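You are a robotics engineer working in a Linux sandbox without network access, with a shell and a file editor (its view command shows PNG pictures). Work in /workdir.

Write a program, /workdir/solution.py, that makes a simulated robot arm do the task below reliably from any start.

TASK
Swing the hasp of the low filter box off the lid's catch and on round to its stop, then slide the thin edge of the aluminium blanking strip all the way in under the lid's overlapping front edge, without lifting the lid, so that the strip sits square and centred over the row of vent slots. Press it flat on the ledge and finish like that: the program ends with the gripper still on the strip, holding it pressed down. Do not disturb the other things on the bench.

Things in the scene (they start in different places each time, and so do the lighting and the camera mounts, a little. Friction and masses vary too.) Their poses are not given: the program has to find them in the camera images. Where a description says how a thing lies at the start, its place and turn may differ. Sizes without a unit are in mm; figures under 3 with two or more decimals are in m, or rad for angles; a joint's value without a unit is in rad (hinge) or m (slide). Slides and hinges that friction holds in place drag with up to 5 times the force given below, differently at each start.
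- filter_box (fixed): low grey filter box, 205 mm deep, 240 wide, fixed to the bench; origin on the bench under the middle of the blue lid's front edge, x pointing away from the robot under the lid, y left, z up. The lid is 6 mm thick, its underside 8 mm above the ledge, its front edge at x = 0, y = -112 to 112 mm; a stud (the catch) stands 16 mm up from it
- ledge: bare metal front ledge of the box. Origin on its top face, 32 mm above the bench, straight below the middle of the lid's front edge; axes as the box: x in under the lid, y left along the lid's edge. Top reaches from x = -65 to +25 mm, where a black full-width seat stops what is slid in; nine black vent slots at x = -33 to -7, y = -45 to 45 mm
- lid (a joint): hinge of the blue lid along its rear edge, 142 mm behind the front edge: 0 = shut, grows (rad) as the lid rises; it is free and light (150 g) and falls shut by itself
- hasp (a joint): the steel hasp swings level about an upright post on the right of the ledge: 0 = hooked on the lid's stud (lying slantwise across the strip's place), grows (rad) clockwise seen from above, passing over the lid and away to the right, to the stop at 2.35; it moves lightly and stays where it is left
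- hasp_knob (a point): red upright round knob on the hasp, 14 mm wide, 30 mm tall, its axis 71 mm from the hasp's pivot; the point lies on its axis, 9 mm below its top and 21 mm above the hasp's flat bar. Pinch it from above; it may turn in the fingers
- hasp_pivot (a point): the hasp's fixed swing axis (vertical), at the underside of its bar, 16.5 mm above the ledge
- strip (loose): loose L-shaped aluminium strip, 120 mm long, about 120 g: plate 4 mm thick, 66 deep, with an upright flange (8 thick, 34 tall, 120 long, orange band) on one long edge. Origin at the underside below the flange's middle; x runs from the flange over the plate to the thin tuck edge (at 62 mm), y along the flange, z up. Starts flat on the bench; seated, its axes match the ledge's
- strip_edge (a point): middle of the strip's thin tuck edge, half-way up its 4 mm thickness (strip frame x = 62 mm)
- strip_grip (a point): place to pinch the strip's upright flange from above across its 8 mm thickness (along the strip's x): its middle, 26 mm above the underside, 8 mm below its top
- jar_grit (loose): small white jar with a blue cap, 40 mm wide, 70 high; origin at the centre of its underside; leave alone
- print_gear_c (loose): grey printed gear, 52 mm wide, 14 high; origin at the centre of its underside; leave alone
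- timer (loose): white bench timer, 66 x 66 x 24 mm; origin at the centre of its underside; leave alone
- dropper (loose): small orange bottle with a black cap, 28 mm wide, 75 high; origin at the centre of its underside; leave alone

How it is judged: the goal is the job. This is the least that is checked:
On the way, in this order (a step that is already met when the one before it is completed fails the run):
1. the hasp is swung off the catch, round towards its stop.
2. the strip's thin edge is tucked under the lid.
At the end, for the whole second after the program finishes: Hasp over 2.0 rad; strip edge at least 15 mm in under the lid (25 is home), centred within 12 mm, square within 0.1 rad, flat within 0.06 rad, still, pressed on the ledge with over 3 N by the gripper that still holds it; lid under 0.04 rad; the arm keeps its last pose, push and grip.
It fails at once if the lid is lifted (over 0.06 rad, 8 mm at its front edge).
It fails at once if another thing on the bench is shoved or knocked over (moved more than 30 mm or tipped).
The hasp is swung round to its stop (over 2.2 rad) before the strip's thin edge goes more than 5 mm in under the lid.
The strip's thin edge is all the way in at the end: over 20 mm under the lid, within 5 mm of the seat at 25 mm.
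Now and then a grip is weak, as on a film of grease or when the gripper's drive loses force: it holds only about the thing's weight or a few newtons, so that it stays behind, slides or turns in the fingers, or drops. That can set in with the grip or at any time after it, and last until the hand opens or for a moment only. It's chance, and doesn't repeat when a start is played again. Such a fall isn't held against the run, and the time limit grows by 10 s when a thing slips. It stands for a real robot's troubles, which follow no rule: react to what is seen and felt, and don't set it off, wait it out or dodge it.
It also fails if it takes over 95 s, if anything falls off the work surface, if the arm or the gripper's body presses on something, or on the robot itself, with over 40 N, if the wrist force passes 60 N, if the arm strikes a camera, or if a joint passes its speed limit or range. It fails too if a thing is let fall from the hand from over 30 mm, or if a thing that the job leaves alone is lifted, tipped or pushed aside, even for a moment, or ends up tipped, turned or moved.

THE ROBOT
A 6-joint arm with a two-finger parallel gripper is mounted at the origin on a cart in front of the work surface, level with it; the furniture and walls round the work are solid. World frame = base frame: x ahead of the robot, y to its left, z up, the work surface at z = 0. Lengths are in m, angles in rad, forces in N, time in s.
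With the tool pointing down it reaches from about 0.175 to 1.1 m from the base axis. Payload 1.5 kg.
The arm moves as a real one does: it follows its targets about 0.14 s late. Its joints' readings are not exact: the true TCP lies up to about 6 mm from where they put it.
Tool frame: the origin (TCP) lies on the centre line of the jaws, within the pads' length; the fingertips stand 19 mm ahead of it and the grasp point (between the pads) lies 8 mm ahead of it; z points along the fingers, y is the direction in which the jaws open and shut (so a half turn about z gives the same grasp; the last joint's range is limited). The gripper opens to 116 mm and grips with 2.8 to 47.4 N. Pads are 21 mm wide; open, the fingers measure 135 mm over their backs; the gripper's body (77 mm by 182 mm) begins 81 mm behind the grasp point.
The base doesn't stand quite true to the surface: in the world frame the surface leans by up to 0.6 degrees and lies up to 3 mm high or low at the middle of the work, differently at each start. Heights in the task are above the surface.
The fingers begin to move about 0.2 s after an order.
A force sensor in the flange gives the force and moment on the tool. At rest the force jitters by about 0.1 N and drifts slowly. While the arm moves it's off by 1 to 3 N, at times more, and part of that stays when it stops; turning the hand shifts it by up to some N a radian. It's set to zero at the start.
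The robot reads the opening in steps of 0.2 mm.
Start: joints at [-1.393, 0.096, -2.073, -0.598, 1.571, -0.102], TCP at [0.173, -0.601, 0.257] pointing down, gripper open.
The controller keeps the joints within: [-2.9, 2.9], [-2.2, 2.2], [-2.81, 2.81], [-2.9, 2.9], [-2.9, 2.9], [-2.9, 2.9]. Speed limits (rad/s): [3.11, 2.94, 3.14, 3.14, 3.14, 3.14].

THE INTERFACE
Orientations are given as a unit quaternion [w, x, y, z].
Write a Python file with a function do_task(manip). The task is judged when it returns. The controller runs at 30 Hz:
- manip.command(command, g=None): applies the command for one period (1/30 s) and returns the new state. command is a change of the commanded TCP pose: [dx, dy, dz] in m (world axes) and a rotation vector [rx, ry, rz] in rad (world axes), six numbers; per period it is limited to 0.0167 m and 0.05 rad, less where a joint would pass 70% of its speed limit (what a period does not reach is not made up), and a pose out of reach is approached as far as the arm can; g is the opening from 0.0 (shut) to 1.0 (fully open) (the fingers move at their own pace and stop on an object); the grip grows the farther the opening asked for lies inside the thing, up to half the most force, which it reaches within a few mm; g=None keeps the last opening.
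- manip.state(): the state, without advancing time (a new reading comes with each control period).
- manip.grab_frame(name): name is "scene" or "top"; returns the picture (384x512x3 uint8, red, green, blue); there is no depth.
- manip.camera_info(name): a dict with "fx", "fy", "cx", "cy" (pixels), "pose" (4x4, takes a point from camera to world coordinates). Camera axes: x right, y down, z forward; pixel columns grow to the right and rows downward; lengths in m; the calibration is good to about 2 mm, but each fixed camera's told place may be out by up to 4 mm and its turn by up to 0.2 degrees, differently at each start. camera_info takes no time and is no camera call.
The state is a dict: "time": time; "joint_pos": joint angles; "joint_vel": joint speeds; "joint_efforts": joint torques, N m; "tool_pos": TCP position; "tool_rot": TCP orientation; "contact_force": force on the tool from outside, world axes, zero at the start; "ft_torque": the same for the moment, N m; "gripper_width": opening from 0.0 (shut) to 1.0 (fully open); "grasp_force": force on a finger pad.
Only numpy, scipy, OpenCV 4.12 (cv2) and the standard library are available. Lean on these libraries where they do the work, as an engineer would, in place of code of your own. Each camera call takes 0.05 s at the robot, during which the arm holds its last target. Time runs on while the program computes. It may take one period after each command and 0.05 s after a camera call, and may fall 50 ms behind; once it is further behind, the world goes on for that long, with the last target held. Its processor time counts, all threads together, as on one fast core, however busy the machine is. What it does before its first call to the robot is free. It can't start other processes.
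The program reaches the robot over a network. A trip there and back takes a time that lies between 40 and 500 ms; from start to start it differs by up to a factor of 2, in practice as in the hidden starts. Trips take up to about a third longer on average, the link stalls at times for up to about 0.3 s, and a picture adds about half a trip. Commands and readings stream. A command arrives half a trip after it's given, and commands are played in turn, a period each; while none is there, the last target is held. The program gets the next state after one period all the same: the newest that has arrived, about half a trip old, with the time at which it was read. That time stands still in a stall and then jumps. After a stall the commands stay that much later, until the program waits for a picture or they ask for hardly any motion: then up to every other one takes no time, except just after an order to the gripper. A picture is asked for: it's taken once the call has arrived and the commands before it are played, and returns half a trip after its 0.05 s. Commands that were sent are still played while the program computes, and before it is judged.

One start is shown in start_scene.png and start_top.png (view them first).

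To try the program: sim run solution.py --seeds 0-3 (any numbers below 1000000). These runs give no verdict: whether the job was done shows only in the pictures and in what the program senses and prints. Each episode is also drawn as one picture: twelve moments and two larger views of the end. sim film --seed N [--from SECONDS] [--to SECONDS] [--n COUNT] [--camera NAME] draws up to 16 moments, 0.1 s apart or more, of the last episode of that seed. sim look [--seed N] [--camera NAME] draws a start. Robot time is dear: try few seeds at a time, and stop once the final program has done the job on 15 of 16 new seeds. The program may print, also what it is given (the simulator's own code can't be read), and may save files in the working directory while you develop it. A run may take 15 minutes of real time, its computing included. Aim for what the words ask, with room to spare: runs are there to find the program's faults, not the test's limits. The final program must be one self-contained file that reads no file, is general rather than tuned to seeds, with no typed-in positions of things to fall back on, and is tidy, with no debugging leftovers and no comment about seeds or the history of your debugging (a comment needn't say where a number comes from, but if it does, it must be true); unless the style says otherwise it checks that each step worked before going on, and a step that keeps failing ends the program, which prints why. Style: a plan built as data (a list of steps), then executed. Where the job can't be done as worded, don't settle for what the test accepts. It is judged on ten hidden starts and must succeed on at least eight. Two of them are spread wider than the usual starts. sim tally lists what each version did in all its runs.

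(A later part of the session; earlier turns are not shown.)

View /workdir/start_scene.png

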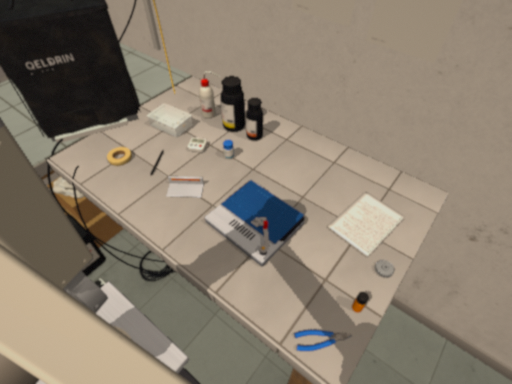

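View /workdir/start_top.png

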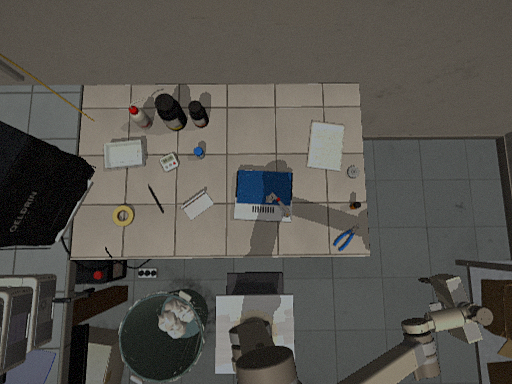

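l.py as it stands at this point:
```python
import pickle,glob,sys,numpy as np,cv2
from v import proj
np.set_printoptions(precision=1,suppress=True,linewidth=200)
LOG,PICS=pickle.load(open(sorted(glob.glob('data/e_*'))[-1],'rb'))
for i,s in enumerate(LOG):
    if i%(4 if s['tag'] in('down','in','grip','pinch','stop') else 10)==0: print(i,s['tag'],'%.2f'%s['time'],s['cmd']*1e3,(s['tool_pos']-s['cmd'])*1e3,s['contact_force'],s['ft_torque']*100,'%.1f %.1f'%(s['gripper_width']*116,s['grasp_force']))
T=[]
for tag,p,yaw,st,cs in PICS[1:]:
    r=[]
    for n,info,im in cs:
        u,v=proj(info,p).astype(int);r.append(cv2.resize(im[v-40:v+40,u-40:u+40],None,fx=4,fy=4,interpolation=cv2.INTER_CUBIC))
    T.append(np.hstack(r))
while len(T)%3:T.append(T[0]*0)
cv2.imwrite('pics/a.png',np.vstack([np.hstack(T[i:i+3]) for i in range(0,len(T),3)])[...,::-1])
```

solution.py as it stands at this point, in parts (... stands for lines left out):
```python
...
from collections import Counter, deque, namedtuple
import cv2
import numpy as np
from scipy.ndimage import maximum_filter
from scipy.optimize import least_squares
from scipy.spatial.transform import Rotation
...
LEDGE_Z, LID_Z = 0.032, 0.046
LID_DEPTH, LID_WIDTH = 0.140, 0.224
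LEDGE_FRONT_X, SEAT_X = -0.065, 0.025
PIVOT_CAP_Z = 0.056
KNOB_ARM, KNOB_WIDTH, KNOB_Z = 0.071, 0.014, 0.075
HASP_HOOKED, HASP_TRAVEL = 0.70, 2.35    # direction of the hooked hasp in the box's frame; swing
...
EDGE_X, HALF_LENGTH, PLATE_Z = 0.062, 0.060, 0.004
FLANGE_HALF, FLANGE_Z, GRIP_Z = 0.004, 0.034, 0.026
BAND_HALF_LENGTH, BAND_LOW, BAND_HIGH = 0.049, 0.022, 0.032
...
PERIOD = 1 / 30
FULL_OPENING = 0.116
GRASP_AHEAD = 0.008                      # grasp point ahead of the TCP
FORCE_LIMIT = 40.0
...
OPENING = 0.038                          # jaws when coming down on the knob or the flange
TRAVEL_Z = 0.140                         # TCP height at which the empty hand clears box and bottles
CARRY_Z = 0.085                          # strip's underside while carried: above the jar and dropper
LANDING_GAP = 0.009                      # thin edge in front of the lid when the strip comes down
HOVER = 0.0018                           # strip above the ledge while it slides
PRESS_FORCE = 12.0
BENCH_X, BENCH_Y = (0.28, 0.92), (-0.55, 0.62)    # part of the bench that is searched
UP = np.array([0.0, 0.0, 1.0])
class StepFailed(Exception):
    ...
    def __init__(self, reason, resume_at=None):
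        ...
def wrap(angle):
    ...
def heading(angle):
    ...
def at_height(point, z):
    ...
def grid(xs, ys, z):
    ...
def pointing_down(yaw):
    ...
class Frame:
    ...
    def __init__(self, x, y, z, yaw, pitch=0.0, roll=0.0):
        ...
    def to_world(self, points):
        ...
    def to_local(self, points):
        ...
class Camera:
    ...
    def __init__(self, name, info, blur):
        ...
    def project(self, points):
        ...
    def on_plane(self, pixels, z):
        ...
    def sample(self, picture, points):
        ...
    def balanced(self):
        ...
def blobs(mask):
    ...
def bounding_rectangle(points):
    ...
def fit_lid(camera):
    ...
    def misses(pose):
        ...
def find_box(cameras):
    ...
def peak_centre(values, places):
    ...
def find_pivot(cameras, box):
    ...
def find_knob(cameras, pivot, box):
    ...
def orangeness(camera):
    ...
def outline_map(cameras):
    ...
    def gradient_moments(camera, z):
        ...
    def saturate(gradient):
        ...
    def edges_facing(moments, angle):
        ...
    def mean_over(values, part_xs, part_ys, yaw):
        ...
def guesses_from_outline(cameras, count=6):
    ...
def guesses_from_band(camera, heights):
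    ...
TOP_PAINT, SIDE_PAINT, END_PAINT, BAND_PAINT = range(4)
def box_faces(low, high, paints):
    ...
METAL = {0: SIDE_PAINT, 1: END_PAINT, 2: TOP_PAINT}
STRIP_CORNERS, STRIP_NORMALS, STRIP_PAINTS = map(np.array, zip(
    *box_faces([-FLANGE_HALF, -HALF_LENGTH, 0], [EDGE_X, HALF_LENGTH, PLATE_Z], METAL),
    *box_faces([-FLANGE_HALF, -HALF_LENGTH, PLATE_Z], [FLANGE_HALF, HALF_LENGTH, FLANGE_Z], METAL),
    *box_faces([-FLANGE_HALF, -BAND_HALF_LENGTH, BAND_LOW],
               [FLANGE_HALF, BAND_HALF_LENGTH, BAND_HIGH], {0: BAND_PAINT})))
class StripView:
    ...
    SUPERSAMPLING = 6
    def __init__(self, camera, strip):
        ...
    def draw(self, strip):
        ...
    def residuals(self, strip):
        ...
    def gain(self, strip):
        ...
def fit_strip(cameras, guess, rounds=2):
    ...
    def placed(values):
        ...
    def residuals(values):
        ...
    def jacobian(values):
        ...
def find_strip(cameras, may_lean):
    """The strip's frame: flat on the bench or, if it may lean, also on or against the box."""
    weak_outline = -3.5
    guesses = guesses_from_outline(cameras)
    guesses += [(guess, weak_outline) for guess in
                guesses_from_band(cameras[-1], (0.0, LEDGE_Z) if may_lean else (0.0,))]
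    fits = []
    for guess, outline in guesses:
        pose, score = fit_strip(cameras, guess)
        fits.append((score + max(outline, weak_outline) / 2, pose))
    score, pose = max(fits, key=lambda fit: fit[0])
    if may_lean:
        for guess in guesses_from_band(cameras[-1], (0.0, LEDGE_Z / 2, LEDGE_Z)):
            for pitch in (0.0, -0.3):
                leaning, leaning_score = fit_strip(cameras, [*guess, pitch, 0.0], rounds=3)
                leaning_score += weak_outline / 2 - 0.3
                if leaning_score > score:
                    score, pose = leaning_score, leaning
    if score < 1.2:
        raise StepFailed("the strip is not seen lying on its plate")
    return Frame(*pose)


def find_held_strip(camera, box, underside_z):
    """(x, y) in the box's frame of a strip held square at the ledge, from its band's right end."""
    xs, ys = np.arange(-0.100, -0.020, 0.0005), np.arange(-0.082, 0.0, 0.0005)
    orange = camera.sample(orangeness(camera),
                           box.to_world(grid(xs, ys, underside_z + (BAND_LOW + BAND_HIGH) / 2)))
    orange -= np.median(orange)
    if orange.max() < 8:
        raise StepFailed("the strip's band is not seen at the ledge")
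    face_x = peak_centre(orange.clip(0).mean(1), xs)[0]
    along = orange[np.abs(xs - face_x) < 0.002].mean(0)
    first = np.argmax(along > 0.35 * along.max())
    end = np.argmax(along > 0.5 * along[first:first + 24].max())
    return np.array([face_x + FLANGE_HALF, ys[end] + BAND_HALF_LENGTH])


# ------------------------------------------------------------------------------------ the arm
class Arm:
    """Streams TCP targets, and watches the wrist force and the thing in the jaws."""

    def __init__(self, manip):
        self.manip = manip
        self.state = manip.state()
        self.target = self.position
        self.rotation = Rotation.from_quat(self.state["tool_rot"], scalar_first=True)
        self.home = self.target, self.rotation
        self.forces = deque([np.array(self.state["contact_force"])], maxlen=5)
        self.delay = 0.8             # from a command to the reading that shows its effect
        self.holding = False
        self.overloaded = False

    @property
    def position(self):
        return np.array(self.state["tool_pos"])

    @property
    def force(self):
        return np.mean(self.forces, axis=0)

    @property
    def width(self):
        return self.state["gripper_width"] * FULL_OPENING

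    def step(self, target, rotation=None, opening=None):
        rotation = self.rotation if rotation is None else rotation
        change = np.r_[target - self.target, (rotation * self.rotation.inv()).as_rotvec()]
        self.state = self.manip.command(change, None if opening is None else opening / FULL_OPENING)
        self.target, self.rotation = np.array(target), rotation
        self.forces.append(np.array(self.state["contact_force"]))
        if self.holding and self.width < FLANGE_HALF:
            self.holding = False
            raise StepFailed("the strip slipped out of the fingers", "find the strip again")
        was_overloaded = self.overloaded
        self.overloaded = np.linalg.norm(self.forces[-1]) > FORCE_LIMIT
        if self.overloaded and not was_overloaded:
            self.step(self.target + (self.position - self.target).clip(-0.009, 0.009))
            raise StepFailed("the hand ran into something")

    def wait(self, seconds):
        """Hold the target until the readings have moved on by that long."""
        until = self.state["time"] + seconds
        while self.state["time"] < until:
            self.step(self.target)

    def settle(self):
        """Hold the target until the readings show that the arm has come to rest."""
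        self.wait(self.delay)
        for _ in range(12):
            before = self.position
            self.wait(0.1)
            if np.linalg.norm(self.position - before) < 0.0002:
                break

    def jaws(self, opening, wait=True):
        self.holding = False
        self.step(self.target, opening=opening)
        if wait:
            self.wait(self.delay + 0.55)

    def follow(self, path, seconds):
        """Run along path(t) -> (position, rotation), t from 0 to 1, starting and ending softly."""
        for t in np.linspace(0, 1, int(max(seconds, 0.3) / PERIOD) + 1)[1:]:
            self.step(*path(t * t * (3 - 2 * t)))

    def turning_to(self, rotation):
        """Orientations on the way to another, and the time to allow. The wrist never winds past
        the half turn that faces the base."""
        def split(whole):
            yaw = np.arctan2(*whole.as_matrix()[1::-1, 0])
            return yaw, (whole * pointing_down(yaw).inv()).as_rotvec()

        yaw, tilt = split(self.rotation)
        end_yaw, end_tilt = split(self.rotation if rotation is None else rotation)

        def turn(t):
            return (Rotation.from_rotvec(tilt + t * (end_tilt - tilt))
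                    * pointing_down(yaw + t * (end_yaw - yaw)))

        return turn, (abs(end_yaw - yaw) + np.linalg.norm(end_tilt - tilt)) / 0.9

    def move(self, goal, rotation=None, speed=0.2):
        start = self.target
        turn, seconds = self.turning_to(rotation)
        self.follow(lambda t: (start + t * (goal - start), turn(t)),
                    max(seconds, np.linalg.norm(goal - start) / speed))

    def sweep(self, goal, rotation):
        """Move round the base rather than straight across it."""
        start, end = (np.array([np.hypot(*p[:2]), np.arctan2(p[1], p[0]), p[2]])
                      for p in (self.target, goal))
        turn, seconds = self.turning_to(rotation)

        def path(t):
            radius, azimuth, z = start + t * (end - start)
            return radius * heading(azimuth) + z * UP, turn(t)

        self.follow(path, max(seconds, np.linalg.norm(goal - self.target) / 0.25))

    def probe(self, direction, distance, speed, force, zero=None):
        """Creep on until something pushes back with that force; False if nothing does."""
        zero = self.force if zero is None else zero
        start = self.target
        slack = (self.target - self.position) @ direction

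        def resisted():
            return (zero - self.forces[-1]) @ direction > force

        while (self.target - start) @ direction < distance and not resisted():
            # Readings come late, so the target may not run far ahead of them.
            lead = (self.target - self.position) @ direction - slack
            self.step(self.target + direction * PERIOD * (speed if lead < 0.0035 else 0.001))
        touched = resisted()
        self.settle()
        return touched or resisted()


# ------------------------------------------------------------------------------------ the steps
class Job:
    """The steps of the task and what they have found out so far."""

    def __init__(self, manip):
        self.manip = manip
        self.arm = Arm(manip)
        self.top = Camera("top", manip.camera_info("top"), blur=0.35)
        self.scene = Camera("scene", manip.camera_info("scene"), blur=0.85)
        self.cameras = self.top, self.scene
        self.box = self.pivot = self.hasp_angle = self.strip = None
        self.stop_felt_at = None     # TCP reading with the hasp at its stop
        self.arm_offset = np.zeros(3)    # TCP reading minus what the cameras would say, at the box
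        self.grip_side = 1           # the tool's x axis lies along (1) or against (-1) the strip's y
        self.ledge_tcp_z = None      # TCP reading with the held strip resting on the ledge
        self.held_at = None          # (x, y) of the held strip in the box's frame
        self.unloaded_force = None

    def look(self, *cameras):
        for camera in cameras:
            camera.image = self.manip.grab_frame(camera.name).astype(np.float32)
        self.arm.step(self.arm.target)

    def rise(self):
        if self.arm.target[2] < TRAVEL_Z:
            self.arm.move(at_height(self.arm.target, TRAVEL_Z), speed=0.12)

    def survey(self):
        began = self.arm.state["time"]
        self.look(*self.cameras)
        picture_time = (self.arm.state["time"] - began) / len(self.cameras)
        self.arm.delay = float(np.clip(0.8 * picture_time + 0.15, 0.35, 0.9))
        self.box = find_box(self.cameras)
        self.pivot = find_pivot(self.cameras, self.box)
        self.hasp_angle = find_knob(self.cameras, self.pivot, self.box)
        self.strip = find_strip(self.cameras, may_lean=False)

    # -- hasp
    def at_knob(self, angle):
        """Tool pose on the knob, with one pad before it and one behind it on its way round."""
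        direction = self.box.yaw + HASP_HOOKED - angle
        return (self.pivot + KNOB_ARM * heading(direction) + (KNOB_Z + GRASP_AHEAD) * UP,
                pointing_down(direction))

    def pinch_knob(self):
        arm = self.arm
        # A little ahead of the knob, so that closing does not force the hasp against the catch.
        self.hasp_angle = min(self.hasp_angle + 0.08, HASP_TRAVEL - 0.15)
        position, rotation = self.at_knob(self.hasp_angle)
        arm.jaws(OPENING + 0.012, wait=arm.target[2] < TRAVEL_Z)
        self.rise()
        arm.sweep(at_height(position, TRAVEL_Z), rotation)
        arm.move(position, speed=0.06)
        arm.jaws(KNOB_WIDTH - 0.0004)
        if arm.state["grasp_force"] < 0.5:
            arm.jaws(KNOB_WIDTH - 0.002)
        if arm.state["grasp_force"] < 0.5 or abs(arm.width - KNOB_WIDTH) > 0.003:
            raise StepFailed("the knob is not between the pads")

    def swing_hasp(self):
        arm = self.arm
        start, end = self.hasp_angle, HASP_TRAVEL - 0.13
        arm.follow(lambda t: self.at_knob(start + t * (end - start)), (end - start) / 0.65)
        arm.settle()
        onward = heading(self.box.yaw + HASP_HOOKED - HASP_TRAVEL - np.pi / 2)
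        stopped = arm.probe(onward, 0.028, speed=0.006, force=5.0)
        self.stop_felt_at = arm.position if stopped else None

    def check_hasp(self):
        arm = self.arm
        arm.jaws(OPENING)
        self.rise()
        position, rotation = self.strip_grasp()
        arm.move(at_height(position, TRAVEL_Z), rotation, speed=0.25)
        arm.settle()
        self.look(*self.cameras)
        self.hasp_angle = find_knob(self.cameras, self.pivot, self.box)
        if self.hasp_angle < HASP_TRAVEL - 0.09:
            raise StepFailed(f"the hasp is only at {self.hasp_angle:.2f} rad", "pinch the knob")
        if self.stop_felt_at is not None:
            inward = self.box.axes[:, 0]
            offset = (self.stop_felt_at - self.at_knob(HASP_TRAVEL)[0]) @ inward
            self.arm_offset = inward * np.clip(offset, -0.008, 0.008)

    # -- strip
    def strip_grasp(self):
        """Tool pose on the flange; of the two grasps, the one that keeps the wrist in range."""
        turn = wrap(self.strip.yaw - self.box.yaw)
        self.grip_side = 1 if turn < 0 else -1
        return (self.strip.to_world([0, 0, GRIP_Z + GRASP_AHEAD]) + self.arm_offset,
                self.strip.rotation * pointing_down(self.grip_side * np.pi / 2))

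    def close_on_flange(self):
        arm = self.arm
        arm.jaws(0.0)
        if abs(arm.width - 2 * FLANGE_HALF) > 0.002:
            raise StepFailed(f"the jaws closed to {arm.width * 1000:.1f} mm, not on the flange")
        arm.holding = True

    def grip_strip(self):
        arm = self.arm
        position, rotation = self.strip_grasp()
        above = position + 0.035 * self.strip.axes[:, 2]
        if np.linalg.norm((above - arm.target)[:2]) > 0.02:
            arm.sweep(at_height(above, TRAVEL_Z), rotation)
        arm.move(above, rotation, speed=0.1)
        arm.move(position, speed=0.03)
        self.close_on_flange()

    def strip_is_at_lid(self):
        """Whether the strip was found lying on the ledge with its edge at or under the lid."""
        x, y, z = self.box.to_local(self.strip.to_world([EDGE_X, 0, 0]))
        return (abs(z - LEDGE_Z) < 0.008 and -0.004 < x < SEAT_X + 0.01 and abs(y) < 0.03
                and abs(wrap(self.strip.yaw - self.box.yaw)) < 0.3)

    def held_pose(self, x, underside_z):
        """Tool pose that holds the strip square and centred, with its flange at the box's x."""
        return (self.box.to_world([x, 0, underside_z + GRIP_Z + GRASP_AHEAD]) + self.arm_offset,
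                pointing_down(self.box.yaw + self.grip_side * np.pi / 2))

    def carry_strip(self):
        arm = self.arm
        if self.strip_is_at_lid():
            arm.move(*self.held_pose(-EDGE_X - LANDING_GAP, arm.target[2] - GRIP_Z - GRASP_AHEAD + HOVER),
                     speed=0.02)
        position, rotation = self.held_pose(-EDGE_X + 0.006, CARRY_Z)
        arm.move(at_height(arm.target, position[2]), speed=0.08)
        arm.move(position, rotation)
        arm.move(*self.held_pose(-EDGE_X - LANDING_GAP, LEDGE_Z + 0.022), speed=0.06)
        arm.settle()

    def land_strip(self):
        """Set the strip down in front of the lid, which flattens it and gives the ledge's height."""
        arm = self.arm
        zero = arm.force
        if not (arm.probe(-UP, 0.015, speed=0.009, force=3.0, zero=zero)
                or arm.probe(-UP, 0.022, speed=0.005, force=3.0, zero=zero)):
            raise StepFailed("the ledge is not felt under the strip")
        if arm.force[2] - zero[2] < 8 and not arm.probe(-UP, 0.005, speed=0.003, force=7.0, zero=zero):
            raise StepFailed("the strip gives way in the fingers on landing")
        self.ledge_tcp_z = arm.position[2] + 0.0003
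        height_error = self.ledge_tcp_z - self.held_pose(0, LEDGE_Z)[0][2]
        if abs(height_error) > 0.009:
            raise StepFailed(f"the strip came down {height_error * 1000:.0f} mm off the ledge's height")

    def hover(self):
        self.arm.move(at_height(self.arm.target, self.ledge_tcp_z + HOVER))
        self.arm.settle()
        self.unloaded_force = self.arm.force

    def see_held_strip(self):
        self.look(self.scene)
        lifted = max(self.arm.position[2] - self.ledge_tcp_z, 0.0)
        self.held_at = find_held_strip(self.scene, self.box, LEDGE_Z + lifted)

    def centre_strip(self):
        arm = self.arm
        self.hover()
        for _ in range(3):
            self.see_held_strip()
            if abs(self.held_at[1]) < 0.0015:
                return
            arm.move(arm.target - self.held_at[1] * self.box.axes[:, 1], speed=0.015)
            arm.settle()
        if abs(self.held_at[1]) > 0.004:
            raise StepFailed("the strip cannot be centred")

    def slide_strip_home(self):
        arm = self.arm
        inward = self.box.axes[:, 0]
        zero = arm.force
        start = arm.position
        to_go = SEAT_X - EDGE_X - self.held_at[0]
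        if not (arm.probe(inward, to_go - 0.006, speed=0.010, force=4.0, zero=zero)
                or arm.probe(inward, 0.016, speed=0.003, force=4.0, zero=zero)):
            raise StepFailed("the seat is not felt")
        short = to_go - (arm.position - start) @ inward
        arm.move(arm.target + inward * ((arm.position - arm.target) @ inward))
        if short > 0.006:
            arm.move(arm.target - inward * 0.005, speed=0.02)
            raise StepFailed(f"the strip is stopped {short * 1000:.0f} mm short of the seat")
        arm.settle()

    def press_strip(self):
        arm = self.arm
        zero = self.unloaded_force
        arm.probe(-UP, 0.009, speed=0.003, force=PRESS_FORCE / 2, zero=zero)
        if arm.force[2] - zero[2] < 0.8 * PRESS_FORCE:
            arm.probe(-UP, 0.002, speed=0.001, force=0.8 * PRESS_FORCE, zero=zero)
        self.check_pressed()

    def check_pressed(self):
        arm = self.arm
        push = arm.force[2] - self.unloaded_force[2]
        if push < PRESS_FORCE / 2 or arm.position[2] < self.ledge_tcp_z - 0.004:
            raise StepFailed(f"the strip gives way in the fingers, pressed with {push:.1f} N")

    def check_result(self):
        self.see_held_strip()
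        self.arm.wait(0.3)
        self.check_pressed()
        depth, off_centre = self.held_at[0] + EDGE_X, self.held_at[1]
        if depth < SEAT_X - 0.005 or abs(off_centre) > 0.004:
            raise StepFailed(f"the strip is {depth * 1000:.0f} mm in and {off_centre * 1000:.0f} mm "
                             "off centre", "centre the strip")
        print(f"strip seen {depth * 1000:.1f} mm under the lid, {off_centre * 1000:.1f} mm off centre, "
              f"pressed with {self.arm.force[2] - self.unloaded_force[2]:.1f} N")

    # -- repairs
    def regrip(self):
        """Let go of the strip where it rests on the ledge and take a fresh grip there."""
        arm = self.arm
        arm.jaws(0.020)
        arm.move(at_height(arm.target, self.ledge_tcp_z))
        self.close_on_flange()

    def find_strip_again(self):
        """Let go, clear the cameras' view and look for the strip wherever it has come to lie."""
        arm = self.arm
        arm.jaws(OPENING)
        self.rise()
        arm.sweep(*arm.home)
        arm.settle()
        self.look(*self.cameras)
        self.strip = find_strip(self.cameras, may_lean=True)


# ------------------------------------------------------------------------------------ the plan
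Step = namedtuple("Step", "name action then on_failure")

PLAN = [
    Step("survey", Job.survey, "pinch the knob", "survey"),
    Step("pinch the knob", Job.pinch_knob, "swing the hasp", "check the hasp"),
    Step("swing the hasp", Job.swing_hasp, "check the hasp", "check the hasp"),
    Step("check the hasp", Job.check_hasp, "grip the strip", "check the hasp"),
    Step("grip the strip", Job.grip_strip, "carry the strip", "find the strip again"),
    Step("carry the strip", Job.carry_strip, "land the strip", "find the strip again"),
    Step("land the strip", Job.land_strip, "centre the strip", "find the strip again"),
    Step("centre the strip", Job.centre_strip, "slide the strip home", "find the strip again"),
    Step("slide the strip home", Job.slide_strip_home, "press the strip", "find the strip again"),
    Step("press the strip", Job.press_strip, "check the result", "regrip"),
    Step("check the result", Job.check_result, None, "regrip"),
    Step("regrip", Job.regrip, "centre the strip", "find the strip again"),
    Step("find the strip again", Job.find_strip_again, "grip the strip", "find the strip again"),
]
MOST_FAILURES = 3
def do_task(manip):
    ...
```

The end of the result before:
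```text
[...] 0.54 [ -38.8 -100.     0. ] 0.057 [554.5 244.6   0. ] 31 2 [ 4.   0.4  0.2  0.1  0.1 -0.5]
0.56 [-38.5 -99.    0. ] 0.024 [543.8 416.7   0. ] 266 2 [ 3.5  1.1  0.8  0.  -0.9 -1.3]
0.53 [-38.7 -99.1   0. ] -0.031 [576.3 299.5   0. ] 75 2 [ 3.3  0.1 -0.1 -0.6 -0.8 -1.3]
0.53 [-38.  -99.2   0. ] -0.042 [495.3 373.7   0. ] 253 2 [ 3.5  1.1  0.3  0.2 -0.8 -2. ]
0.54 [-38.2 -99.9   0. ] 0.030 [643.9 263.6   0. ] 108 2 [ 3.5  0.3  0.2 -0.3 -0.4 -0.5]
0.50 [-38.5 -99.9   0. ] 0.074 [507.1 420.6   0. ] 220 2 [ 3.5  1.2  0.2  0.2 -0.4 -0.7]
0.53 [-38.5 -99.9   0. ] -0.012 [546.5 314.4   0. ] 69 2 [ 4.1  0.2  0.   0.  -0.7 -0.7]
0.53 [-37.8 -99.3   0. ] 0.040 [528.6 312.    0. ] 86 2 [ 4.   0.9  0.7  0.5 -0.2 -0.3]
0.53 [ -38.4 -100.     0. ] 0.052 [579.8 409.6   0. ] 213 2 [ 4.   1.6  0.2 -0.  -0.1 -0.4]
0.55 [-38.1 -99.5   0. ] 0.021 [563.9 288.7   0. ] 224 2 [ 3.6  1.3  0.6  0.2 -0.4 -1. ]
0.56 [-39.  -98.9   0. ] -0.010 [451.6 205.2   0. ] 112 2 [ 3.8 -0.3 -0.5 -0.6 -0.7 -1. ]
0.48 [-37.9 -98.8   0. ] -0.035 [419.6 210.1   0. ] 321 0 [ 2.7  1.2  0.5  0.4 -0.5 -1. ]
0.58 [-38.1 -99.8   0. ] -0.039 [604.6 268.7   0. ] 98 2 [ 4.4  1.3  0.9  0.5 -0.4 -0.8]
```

```bash
cd /workdir; sed -i 's/if score < 1.2:/if score < 1.7:/' solution.py; cat > devtail.py <<'E'

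import pickle,time,os
_real=do_task
def do_task(manip):
    np.set_printoptions(precision=1,suppress=True,linewidth=200)
    LOG=[];PICS=[];cur={'n':''}
    class M:
        def state(s):return manip.state()
        def camera_info(s,n):return manip.camera_info(n)
        def grab_frame(s,n):
            im=manip.grab_frame(n);PICS.append((cur['n'],n,im,len(LOG)));return im
        def command(s,c,g=None):
            if 'HOOK' in globals(): g=HOOK(cur,g)
            st=manip.command(c,g);LOG.append(dict(st,tag=cur['n'],cmd=cur['j'].arm.target+c[:3]));return st
    def wrapstep(st):
        def f(j):
            cur['n']=st.name;cur['j']=j;cur['t0']=j.arm.state['time'];k=len(LOG)
            try: st.action(j)
            finally:
                a=j.arm;x=''
                pk=max([np.linalg.norm(s['contact_force']) for s in LOG[k:]],default=0)
                if st.name=='survey':x='box %s %.2f strip %s %.2f hasp %.3f delay %.2f'%(j.box.origin*1e3,j.box.yaw,j.strip.origin*1e3,j.strip.yaw,j.hasp_angle,a.delay)
                if st.name=='check the hasp':x='hasp %.3f off %s'%(j.hasp_angle,j.arm_offset*1e3)
                if st.name=='find the strip again':x='%s %s'%(j.box.to_local(j.strip.origin)*1e3,j.strip.rotation.as_euler('ZYX',degrees=True))
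                if st.name in('centre the strip','check the result'):x='held %s'%(np.array(H)*1e3).round(1).tolist();H.clear()
                print('%.1f %-12s'%(a.state['time'],st.name[:12]),j.box.to_local(a.position)*1e3,'F',a.force,'pk %.0f w %.1f g %.0f'%(pk,a.width*1e3,a.state['grasp_force']),x)
        return st._replace(action=f)
    H=[];_f=find_held_strip
    def fh(*a):r=_f(*a);H.append(r);return r
    globals()['find_held_strip']=fh
    PLAN[:]=[wrapstep(s) for s in PLAN]
    try:_real(M())
    finally:
        j=cur['j'];fn='data/r_%d_%d.pkl'%(j.box.origin[0]*1e4,j.box.origin[1]*1e4);print(fn)
        pickle.dump((LOG,PICS,{n:manip.camera_info(n) for n in('top','scene')}),open(fn,'wb'))
E
cat solution.py devtail.py > dev.py; sim run dev.py --seeds 2-5
```

```text
seed 2: ran (77.89 s, 5.22 s of it while the program computed)
  peaks (forces smoothed over 0.04 s; joint_speed as a share of its limit): {'wrist_N': 53.23, 'joint_speed': 0.34}
  printed:
    0.9 survey       [-282.7 -625.5  256.7] F [ 0.   0.1 -0. ] pk 0 w 115.9 g 0 box [555.6 -30.7   0. ] -0.17 strip [643.9 263.7   0. ] 1.89 hasp 0.030 delay 0.51
    6.2 pinch the kn [ 21.  -60.3  84. ] F [-0.1  4.8  0.5] pk 5 w 13.8 g 8 
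    12.2 swing the ha [ -38.  -171.1   83.7] F [ 23.9 -15.8 -18.9] pk 34 w 13.8 g 13 
    18.3 check the ha [ 37.9 304.8 140.8] F [-0.6  1.6 -0.1] pk 35 w 38.0 g 0 hasp 2.289 off [ 5.7 -1.  -0. ]
    21.2 grip the str [ 43.5 304.4  34.7] F [-0.7  1.8  0.7] pk 3 w 7.9 g 24 
    25.9 carry the st [-65.1  -0.2  88.7] F [-0.4 -0.8 -1.1] pk 3 w 7.9 g 24 
    31.6 land the str [-64.   -0.2  63.1] F [-3.6 -0.1 16. ] pk 17 w 7.9 g 24 
    36.9 centre the s [-65.2  -8.   66.1] F [-0.4 -0.3 -1.6] pk 17 w 7.9 g 24 held [[-68.3, 5.5], [-67.7, 2.0], [-68.0, 0.0]]
    45.3 slide the st [-33.5  -7.9  64.6] F [-8.1  0.6  0.3] pk 8 w 7.9 g 24 
    46.8 press the st [-33.6  -7.9  63.2] F [-27.7   2.2  26.1] pk 43 w 8.0 g 24 
    46.8 s: 'press the strip' failed: the hand ran into something
    49.3 regrip       [-33.8  -7.9  64.2] F [-0.6 -0.3  1.5] pk 43 w 7.9 g 24 
    52.8 centre the s [-33.7  -6.4  66. ] F [-1.3 -0.5 -1.3] pk 3 w 7.9 g 24 held [[-37.6, -2.0], [-37.7, -0.5]]
    55.6 slide the st [-33.6  -6.4  65.9] F [-9.6  0.7  0.9] pk 10 w 7.9 g 24 
    57.4 press the st [-33.7  -6.4  64.1] F [-28.5   3.3  27.3] pk 47 w 8.0 g 24 
    57.4 s: 'press the strip' failed: the hand ran into something
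    59.4 regrip       [-33.7  -6.4  65. ] F [-13.2   1.4  15. ] pk 64 w 7.9 g 24 
    59.4 s: 'regrip' failed: the hand ran into something
    65.6 find the str [-282.2 -626.1  257.9] F [ 0.3 -0.2  0. ] pk 16 w 38.0 g 0 [ 37.9 305.    0. ] [108.2   0.    0. ]
    65.6 s: 'find the strip again' failed: the strip is not seen lying on its plate
    70.3 find the str [-282.7 -626.4  257.9] F [ 0.2  0.1 -0.3] pk 1 w 38.0 g 0 [ 37.9 305.    0. ] [108.2   0.    0. ]
    70.3 s: 'find the strip again' failed: the strip is not seen lying on its plate
    74.9 find the str [-282.7 -626.4  257.9] F [ 0.2  0.2 -0.1] pk 1 w 38.0 g 0 [ 37.9 305.    0. ] [108.2   0.    0. ]
    74.9 s: 'find the strip again' failed: the strip is not seen lying on its plate
    giving up: 'find the strip again' keeps failing
    data/r_5555_-307.pkl
seed 3: ran (49.87 s, 0.62 s of it while the program computed)
  peaks (forces smoothed over 0.04 s; joint_speed as a share of its limit): {'wrist_N': 32.85, 'joint_speed': 0.27}
  printed:
    1.1 survey       [-364.2 -492.6  256.7] F [ 0.  -0.1  0. ] pk 0 w 115.9 g 0 box [518.8 -95.    0. ] 0.04 strip [575.9 299.6   0. ] 1.31 hasp -0.032 delay 0.61
    6.3 pinch the kn [ 18.1 -56.   84. ] F [-1.6  2.6  0.3] pk 4 w 13.8 g 9 
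    12.2 swing the ha [ -39.4 -169.1   83.6] F [ 23.8  -4.8 -22.8] pk 34 w 13.8 g 12 
    18.2 check the ha [ 71.2 391.9 140.8] F [-1.3 -0.1 -0.5] pk 34 w 38.0 g 0 hasp 2.295 off [4.8 0.2 0. ]
    21.3 grip the str [ 75.4 391.6  34.5] F [-1.4  0.2  1.5] pk 4 w 7.9 g 24 
    25.7 carry the st [-66.2  -0.4  88.7] F [ 0.3 -0.2 -1.3] pk 3 w 7.9 g 24 
    32.2 land the str [-65.   -1.1  62.8] F [-3.3  0.7 17.2] pk 18 w 7.9 g 24 
    34.3 centre the s [-66.4  -0.1  65.6] F [ 0.2 -0.3 -1.5] pk 18 w 7.9 g 24 held [[-69.9, 0.5]]
    43.6 slide the st [-33.3  -0.2  64.5] F [-13.3  -2.3   6.5] pk 15 w 7.9 g 24 
    47.1 press the st [-33.6  -0.2  63.4] F [-14.6  -2.6  11.4] pk 19 w 8.0 g 24 
    strip seen 24.0 mm under the lid, -0.5 mm off centre, pressed with 12.9 N
    48.2 check the re [-33.6  -0.2  63.4] F [-14.6  -2.6  11.5] pk 19 w 8.0 g 24 held [[-38.0, -0.5]]
    data/r_5188_-949.pkl
seed 4: ran (42.43 s, 0.69 s of it while the program computed)
  peaks (forces smoothed over 0.04 s; joint_speed as a share of its limit): {'wrist_N': 37.84, 'joint_speed': 0.55}
  printed:
    0.7 survey       [-238.6 -713.7  256.7] F [-0.  -0.1 -0.1] pk 0 w 115.9 g 0 box [527.6  63.1   0. ] -0.17 strip [544.5 416.7   0. ] 4.64 hasp 0.025 delay 0.41
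    7.2 pinch the kn [ 20.6 -59.6  83.9] F [3.7 0.  2.9] pk 6 w 13.5 g 24 
    12.6 swing the ha [ -35.5 -168.2   84.6] F [ 25.1  -9.5 -15.1] pk 38 w 13.5 g 24 
    18.1 check the ha [-42.7 351.1 140.8] F [ 3.2 -1.1  0.2] pk 31 w 38.0 g 0 hasp 2.290 off [ 7.9 -1.3 -0. ]
    21.0 grip the str [-34.7 350.9  34.8] F [ 3.2 -1.2 -0.8] pk 4 w 7.9 g 24 
    25.1 carry the st [-62.7  -0.4  88.8] F [ 5.3  2.1 -1.1] pk 6 w 7.9 g 24 
    29.7 land the str [-61.3  -0.3  66.4] F [ 0.9  1.9 17.5] pk 18 w 7.9 g 24 
    31.3 centre the s [-63.   -0.5  69.2] F [ 5.4  2.5 -1.5] pk 18 w 7.9 g 24 held [[-69.5, 1.0]]
    38.6 slide the st [-30.8  -0.6  68. ] F [-2.1  3.3  0.8] pk 6 w 7.9 g 24 
    40.2 press the st [-30.9  -0.5  66.3] F [-22.3   5.2  25.6] pk 34 w 7.9 g 24 
    strip seen 24.5 mm under the lid, 0.5 mm off centre, pressed with 27.2 N
    40.9 check the re [-30.9  -0.5  66.3] F [-22.3   5.1  25.8] pk 35 w 7.9 g 24 held [[-37.5, 0.5]]
    data/r_5276_631.pkl
seed 5: stopped at 54.28 s: the force at the wrist passed 60 N (54.28 s, 1.17 s of it while the program computed)
  peaks (forces smoothed over 0.04 s; joint_speed as a share of its limit): {'wrist_N': 60.81, 'joint_speed': 0.56}
  printed:
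    1.0 survey       [-312.  -694.5  256.7] F [ 0.1  0.  -0. ] pk 0 w 115.9 g 0 box [545.   63.7   0. ] -0.09 strip [495.6 373.6   0. ] 4.42 hasp -0.042 delay 0.55
    6.7 pinch the kn [ 18.3 -55.6  84. ] F [-0.5 -1.3  0.1] pk 5 w 13.8 g 8 
    12.6 swing the ha [ -37.6 -169.9   84.2] F [ 22.    1.2 -20.2] pk 30 w 13.8 g 11 
    17.9 check the ha [-76.8 303.9 140.8] F [-1.3 -1.7  0.1] pk 30 w 38.0 g 0 hasp 2.291 off [ 5.9 -0.5 -0. ]
    20.9 grip the str [-71.8 303.2  34.2] F [-1.4 -1.7  0.4] pk 4 w 7.9 g 24 
    25.7 carry the st [-64.8  -0.4  88.8] F [ 0.9 -4.7 -1.1] pk 6 w 7.9 g 24 
    31.8 land the str [-62.9  -0.2  62.7] F [-3.9 -5.  23.1] pk 24 w 7.9 g 24 
    41.8 centre the s [-65.   68.   65.6] F [ 0.7 -4.9 -1. ] pk 24 w 7.9 g 24 held [[-72.3, -3.5], [-76.0, -32.0], [-86.4, -33.0]]
    41.8 s: 'centre the strip' failed: the strip cannot be centred
    48.6 find the str [-312.1 -695.   257.5] F [ 0.3  0.2 -0. ] pk 6 w 38.0 g 0 [-57.8  72.9   0. ] [-5.7  0.   0. ]
    54.1 grip the str [-51.4  72.7  59. ] F [-0.8 -5.1  5.8] pk 29 w 38.0 g 14 
    data/r_5450_637.pkl
seed 2 drawn, picture: /workdir/pics/film_19_2.png
seed 3 drawn, picture: /workdir/pics/film_19_3.png
seed 4 drawn, picture: /workdir/pics/film_19_4.png
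seed 5 drawn, picture: /workdir/pics/film_19_5.png
4 run
```

```bash
cd /workdir; cat > l.py <<'E'
import pickle,glob,sys,numpy as np,cv2
from solution import *
np.set_printoptions(precision=1,suppress=True,linewidth=200)
def load(f):
    LOG,PICS,I=pickle.load(open(f,'rb'))
    cams=[Camera('top',I['top'],.35),Camera('scene',I['scene'],.85)]
    for c,p in zip(cams,PICS):c.image=p[2].astype('f4')
    return LOG,PICS,cams,find_box(cams)
if __name__=='__main__':
  LOG,PICS,cams,box=load(sys.argv[1]);t0,t1,k=map(float,sys.argv[2:5])
  for i,s in enumerate(LOG):
    if i%k==0 and t0<s['time']<t1: print(s['tag'][:6],'%.2f'%s['time'],box.to_local(s['cmd'])*1e3,box.to_local(s['tool_pos'])*1e3,s['contact_force']@box.axes,s['ft_torque']@box.axes*100,'%.1f %.1f'%(s['gripper_width']*116,s['grasp_force']))
E
cat > b.py <<'E'
from l import *
T=[]
for f in sys.argv[1:]:
    LOG,PICS,cams,box=load(f);c=cams[1]
    for tag,n,im,k in PICS[2:]:
        if n=='scene' and tag in('centre the strip','check the result') or tag.startswith('find'):
            c=cams[n=='scene']
            u,v=c.project(box.to_world([-.05,0,.06])).astype(int)
            t=cv2.resize(im[v-30:v+30,u-40:u+40],None,fx=5,fy=5,interpolation=cv2.INTER_CUBIC);cv2.putText(t,f[7:16]+tag[:8],(3,15),0,.5,(255,0,0));T.append(t)
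T=T[:25]
while len(T)%5:T.append(T[0]*0)
cv2.imwrite('pics/a.png',np.vstack([np.hstack(T[i:i+5]) for i in range(0,len(T),5)])[...,::-1])
E
python3 b.py data/r_*; python3 l.py data/r_5555_-307.pkl 36 47.5 6;python3 l.py data/r_5555_-307.pkl 6 12.3 6
```

View /workdir/pics/a.png

```text
centre 36.03 [-65.2  -7.5  65.2] [-64.4  -8.   66.2] [ 0.4 -0.3 -1.1] [-0.2  0.9  0.2] 7.9 23.7
centre 36.24 [-65.2  -7.5  65.2] [-65.4  -8.   65.7] [-0.2 -0.4 -1.5] [-0.1  1.1  0.6] 7.9 23.7
slide  36.97 [-64.2  -7.5  65.2] [-65.2  -8.   66.1] [-0.5 -0.4 -1.3] [1.9 1.3 0.4] 7.9 23.7
slide  37.16 [-62.2  -7.5  65.2] [-65.2  -8.   66.1] [-0.5 -0.7 -1.5] [0.8 0.9 1. ] 7.9 23.7
slide  37.36 [-61.4  -7.5  65.2] [-65.2  -8.   66.1] [-0.4 -0.3 -1.2] [1.6 1.6 0.1] 7.9 23.7
slide  37.57 [-61.2  -7.5  65.2] [-65.2  -8.   66.1] [-0.5 -0.7 -1.5] [-0.3  0.2  1.5] 7.9 23.7
slide  37.76 [-59.8  -7.5  65.2] [-62.1  -8.   67. ] [-0.1 -0.6 -1.6] [0.9 0.5 0.5] 7.9 23.7
slide  37.97 [-57.8  -7.5  65.2] [-60.9  -8.1  66.6] [-0.3 -0.4 -1.2] [0.7 0.9 0.9] 7.9 23.7
slide  38.17 [-56.4  -7.5  65.2] [-59.6  -8.1  66.6] [-0.6 -0.7 -1.5] [1.2 0.6 0.6] 7.9 23.7
slide  38.37 [-54.7  -7.5  65.2] [-57.9  -8.1  66.2] [-0.5 -0.5 -1.4] [0.4 1.3 1.3] 7.9 23.7
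slide  38.57 [-53.   -7.5  65.2] [-56.4  -8.1  66.1] [-0.6 -0.7 -1.5] [0.3 1.2 0.4] 7.9 23.7
slide  38.77 [-51.6  -7.5  65.2] [-54.9  -8.2  66.1] [-0.6 -0.3 -1.3] [1.2 1.1 0.7] 7.9 23.7
slide  38.96 [-49.6  -7.5  65.2] [-53.2  -8.2  66. ] [-0.4 -0.5 -1.4] [0.6 1.8 1.2] 7.9 23.7
slide  39.17 [-48.5  -7.5  65.2] [-51.8  -8.2  66. ] [-0.7 -0.5 -1.7] [0.5 1.7 0.4] 7.9 23.7
slide  39.37 [-46.8  -7.5  65.2] [-50.   -8.3  66. ] [-0.4 -0.9 -1.4] [1.5 2.3 1.9] 7.9 23.7
slide  39.57 [-45.1  -7.5  65.2] [-48.5  -8.4  66. ] [-0.7 -0.9 -1.7] [0.7 0.7 1.3] 7.9 23.7
slide  39.77 [-43.7  -7.5  65.2] [-47.1  -8.4  66. ] [-0.5 -0.7 -1.7] [0.9 1.1 2.7] 7.9 23.7
slide  39.97 [-41.7  -7.5  65.2] [-45.2  -8.4  66. ] [-1.  -0.7 -1.6] [-0.2  0.5  1. ] 7.9 23.7
slide  40.17 [-40.3  -7.5  65.2] [-43.9  -8.5  66. ] [-0.8 -0.8 -1.6] [1.1 0.6 2.5] 7.9 23.7
slide  40.37 [-39.9  -7.5  65.2] [-42.   -8.5  66. ] [-0.5 -0.7 -1.9] [0.4 1.5 1. ] 7.9 23.7
slide  40.56 [-39.9  -7.5  65.2] [-40.6  -7.9  66. ] [-0.6 -0.9 -1.6] [ 0.7 -0.   0.8] 7.9 23.7
slide  40.77 [-39.9  -7.5  65.2] [-39.8  -7.9  66. ] [-0.9 -0.6 -1.5] [-0.8 -0.2  1.1] 7.9 23.7
slide  40.97 [-39.6  -7.5  65.2] [-39.8  -7.9  66. ] [-0.7 -0.6 -1.8] [-0.1  1.6  0.1] 7.9 23.7
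slide  41.17 [-39.   -7.5  65.2] [-39.8  -7.9  66. ] [-0.7 -0.8 -1.4] [ 1.6 -0.4  1.5] 7.9 23.7
slide  41.37 [-38.4  -7.5  65.2] [-39.8  -7.9  66. ] [-0.7 -0.6 -1.3] [1.1 0.7 1.4] 7.9 23.7
slide  41.57 [-37.8  -7.5  65.2] [-38.8  -7.9  66.1] [-0.4 -0.9 -1.6] [0.1 0.4 1. ] 7.9 23.7
slide  41.77 [-37.2  -7.5  65.2] [-38.5  -7.9  65.9] [-1.  -0.8 -1.7] [1.  1.7 1.6] 7.9 23.7
slide  41.97 [-36.6  -7.5  65.2] [-37.7  -7.9  66.1] [-0.6 -0.4 -1.8] [0.1 1.5 1.2] 7.9 23.7
slide  42.17 [-36.   -7.5  65.2] [-37.3  -7.9  65.9] [-0.6 -0.4 -1.6] [0.2 1.3 0.2] 7.9 23.7
slide  42.37 [-35.4  -7.5  65.2] [-36.6  -7.9  66.1] [-0.6 -1.  -1.3] [-3.2  1.7  1.9] 7.9 23.7
slide  42.57 [-34.8  -7.5  65.2] [-36.1  -7.9  65.9] [-0.8 -0.8 -1.2] [-0.1  2.8  0.9] 7.9 23.7
slide  42.77 [-34.2  -7.5  65.2] [-35.5  -7.9  66. ] [-0.4 -0.6 -1.3] [1.1 1.3 1.5] 7.9 23.7
slide  42.97 [-33.6  -7.5  65.2] [-34.7  -7.9  66.1] [-0.5 -0.8 -1.1] [ 1.8 -0.3  1.2] 7.9 23.7
slide  43.17 [-33.   -7.5  65.2] [-34.3  -7.9  66. ] [-0.7 -1.  -1.1] [-0.1  1.4  1.1] 7.9 23.7
slide  43.37 [-32.4  -7.5  65.2] [-33.9  -7.9  65.9] [-1.1 -0.8 -1.7] [0.8 8.3 2.1] 7.9 23.7
slide  43.56 [-31.8  -7.5  65.2] [-33.7  -7.9  65.6] [-2.9 -1.  -0.9] [-0.4 49.3 12.7] 7.9 23.7
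slide  43.77 [-31.4  -7.5  65.2] [-33.5  -7.9  65.3] [-5.6 -0.9 -0.3] [  0.1 108.8  19. ] 7.9 23.7
slide  43.96 [-31.4  -7.5  65.2] [-33.5  -7.9  65. ] [-7.1 -0.8 -0.1] [  2.5 143.7  19.1] 7.9 23.7
slide  44.17 [-31.4  -7.5  65.2] [-33.5  -7.9  64.6] [-7.7 -0.7  0.3] [  2.3 163.3  20.1] 7.9 23.7
slide  44.37 [-31.5  -7.5  65.2] [-33.5  -7.9  64.6] [-8.  -0.6  0.1] [  1.2 165.9  19.9] 7.9 23.7
slide  44.56 [-33.2  -7.5  65.2] [-33.5  -7.9  64.6] [-8.3 -1.   0. ] [  1.1 165.1  20.3] 7.9 23.7
slide  44.76 [-33.5  -7.5  65.2] [-33.5  -7.9  64.6] [-7.9 -0.7  0.4] [  1.9 165.3  21.1] 7.9 23.7
slide  44.96 [-33.5  -7.5  65.2] [-33.5  -7.9  64.6] [-8.2 -0.6  0.2] [  2.3 165.2  21.3] 7.9 23.7
slide  45.17 [-33.5  -7.5  65.2] [-33.4  -7.9  64.6] [-7.9 -1.   0.3] [  1.8 165.5  20.4] 7.9 23.7
press  45.37 [-33.5  -7.5  64.9] [-33.4  -7.9  64.6] [-8.1 -0.7  0.3] [  1.3 164.5  20. ] 7.9 23.7
press  45.57 [-33.5  -7.5  64.3] [-33.5  -7.9  64.6] [-8.  -0.7  0.6] [  1.3 164.3  19.9] 7.9 23.7
press  45.77 [-33.5  -7.5  63.7] [-33.5  -7.9  64.6] [-8.  -0.6  0.1] [  1.2 165.4  20.7] 7.9 23.7
press  45.97 [-33.5  -7.5  63.1] [-33.5  -7.9  64.6] [-8.2 -0.9  0.6] [  0.1 165.3  19.8] 7.9 23.7
press  46.17 [-33.5  -7.5  62.5] [-33.5  -7.9  64.3] [-4.  -1.   0.6] [ 4.2 75.2 18.3] 7.9 23.7
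press  46.37 [-33.5  -7.5  62. ] [-33.6  -7.9  63.7] [-11.4  -2.2   6. ] [ -8.4 209.8  18.2] 7.9 23.7
press  46.57 [-33.5  -7.5  62. ] [-33.7  -7.9  63.2] [-21.6  -2.3  18.6] [-17.4 420.1  14.6] 8.0 23.8
press  46.77 [-33.6  -7.9  63.2] [-33.6  -7.9  63.2] [-30.5  -2.6  29.7] [-27.7 613.7  12.8] 8.0 23.6
regrip 46.97 [-33.6  -7.9  63.2] [-33.6  -7.9  63.2] [-30.9  -2.5  29.7] [-27.6 619.5  12.1] 8.0 23.6
regrip 47.17 [-33.6  -7.9  63.2] [-33.6  -7.9  63.2] [-31.   -2.4  29.8] [-27.2 620.2  11.7] 8.0 23.6
regrip 47.37 [-33.6  -7.9  63.2] [-32.8  -7.9  63.7] [-0.2 -1.  -0.3] [ 0.8 -1.2  0.6] 14.2 0.0
pinch  6.16 [ 20.8 -60.4  83. ] [ 21.  -60.3  84. ] [-0.9  4.8  0.5] [ 61.3 -10.6  -3.6] 13.8 8.3
swing  6.36 [ 21.2 -61.   83. ] [ 21.  -60.3  84. ] [-0.8  4.5  0.2] [ 60.4 -10.1  -3. ] 13.8 8.4
swing  6.56 [ 23.1 -64.1  83. ] [ 21.  -60.3  84. ] [-0.8  4.7  0.4] [ 60.5 -10.1  -2.9] 13.8 8.4
swing  6.76 [ 26.1 -69.8  83. ] [ 21.1 -60.4  83.9] [-0.   4.8  3. ] [ 61.9 -16.4   0.5] 13.8 8.4
swing  6.96 [ 29.3 -78.   83. ] [ 21.5 -60.8  83.6] [-0.7  3.7 12.8] [33.9 -6.2  6.4] 13.8 8.4
swing  7.16 [ 31.8 -88.3  83. ] [ 24.  -64.7  83.6] [2.1 4.9 8.4] [ 67.6 -59.6   7.8] 13.8 8.4
swing  7.36 [  32.8 -100.3   83. ] [ 27.9 -71.8  83.8] [6.1 7.8 2.3] [ 122.1 -151.8    3.2] 13.8 8.4
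swing  7.56 [  31.5 -113.3   83. ] [ 31.5 -80.9  84. ] [13.   9.  -4.6] [ 152.1 -273.6   -5.2] 13.8 8.4
swing  7.75 [  27.6 -126.4   83. ] [ 33.5 -92.   84.2] [14.1  6.7 -6.4] [ 105.4 -302.    -3.2] 13.8 8.4
swing  7.96 [  21.2 -138.7   83. ] [  33.4 -105.8   84.4] [14.8  3.3 -4.3] [  43.4 -320.7   -4.1] 13.8 8.3
swing  8.16 [  12.7 -149.3   83. ] [  31.7 -119.7   84. ] [1.8 3.9 3.2] [ 67.4 -35.   -8.9] 13.8 8.3
swing  8.35 [   2.9 -157.8   83. ] [  27.4 -132.3   83.6] [ 3.7  2.8 12.6] [ 32.7 -77.9  -6. ] 13.8 8.4
swing  8.56 [  -7.3 -163.8   83. ] [  19.6 -145.    83.7] [ 8.8 -1.7  4.3] [ -47.9 -176.8   -8. ] 13.8 8.4
swing  8.76 [ -16.9 -167.6   83. ] [  10.  -155.    83.6] [ 9.6 -5.2  2.3] [-118.8 -188.6   -5.5] 13.8 8.5
swing  8.96 [ -25.1 -169.6   83. ] [  -0.4 -162.4   83.5] [ 7.5 -8.1  2.2] [-165.  -168.1   -2.7] 13.8 8.6
swing  9.15 [ -31.  -170.5   83. ] [ -10.2 -167.1   83.4] [  7.4 -10.1   2.6] [-188.5 -137.9   -1. ] 13.8 8.6
swing  9.36 [ -34.2 -170.7   83. ] [ -19.5 -170.    83.3] [ 5.5 -9.7  4.5] [-198.6 -105.9   -2. ] 13.8 8.5
swing  9.56 [ -34.6 -170.8   83. ] [ -26.3 -171.2   83.2] [  4.4 -10.4   4.8] [-198.4  -84.2   -1.6] 13.8 8.5
swing  9.76 [ -34.6 -170.8   83. ] [ -30.4 -171.6   83.2] [  3.3 -10.4   5.1] [-197.6  -72.    -2.8] 13.8 8.5
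swing  9.96 [ -34.6 -170.8   83. ] [ -31.6 -171.6   83.1] [  3.3 -10.2   4.9] [-196.6  -70.5   -4.1] 13.8 8.5
swing  10.16 [ -35.  -170.7   83. ] [ -31.6 -171.6   83.1] [  3.2 -10.    5.1] [-197.8  -67.    -2.7] 13.8 8.5
swing  10.36 [ -36.2 -170.6   83. ] [ -31.6 -171.6   83.2] [  3.4 -10.3   5.2] [-197.7  -67.5   -2.3] 13.8 8.5
swing  10.55 [ -37.4 -170.5   83. ] [ -31.7 -171.6   83.1] [  3.3 -10.1   6.1] [-201.5  -69.6   -2.4] 13.8 8.5
swing  10.76 [ -38.6 -170.5   83. ] [ -33.  -171.5   83.1] [  3.1 -10.    5.4] [-201.4  -64.1   -2.2] 13.8 8.5
swing  10.96 [ -39.8 -170.4   83. ] [ -34.2 -171.5   83.1] [ 3.3 -9.7  5.6] [-182.3  -60.3   -2.2] 13.8 8.5
swing  11.16 [ -41.  -170.3   83. ] [ -35.4 -171.4   83.1] [ 2.9 -9.2  6. ] [-180.3  -59.4   -4.4] 13.8 8.5
swing  11.36 [ -42.2 -170.2   83. ] [ -36.7 -171.2   83.1] [ 2.6 -9.5  6. ] [-174.6  -55.5   -2.5] 13.8 8.6
swing  11.56 [ -43.4 -170.1   83. ] [ -37.5 -171.1   83.3] [ 9.2 -9.2 -0.7] [-174.6 -190.6   -2.1] 13.8 8.6
swing  11.76 [ -43.4 -170.1   83. ] [ -37.7 -171.1   83.5] [ 17.4 -10.1  -9.4] [-193.7 -355.5    2.4] 13.8 9.3
swing  11.96 [ -43.4 -170.1   83. ] [ -38.  -171.1   83.7] [ 25.  -11.5 -17.5] [-217.7 -507.4    4. ] 13.8 12.1
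swing  12.16 [ -43.4 -170.1   83. ] [ -38.  -171.1   83.7] [ 26.2 -11.6 -19. ] [-219.4 -529.9    4.7] 13.8 12.7
```

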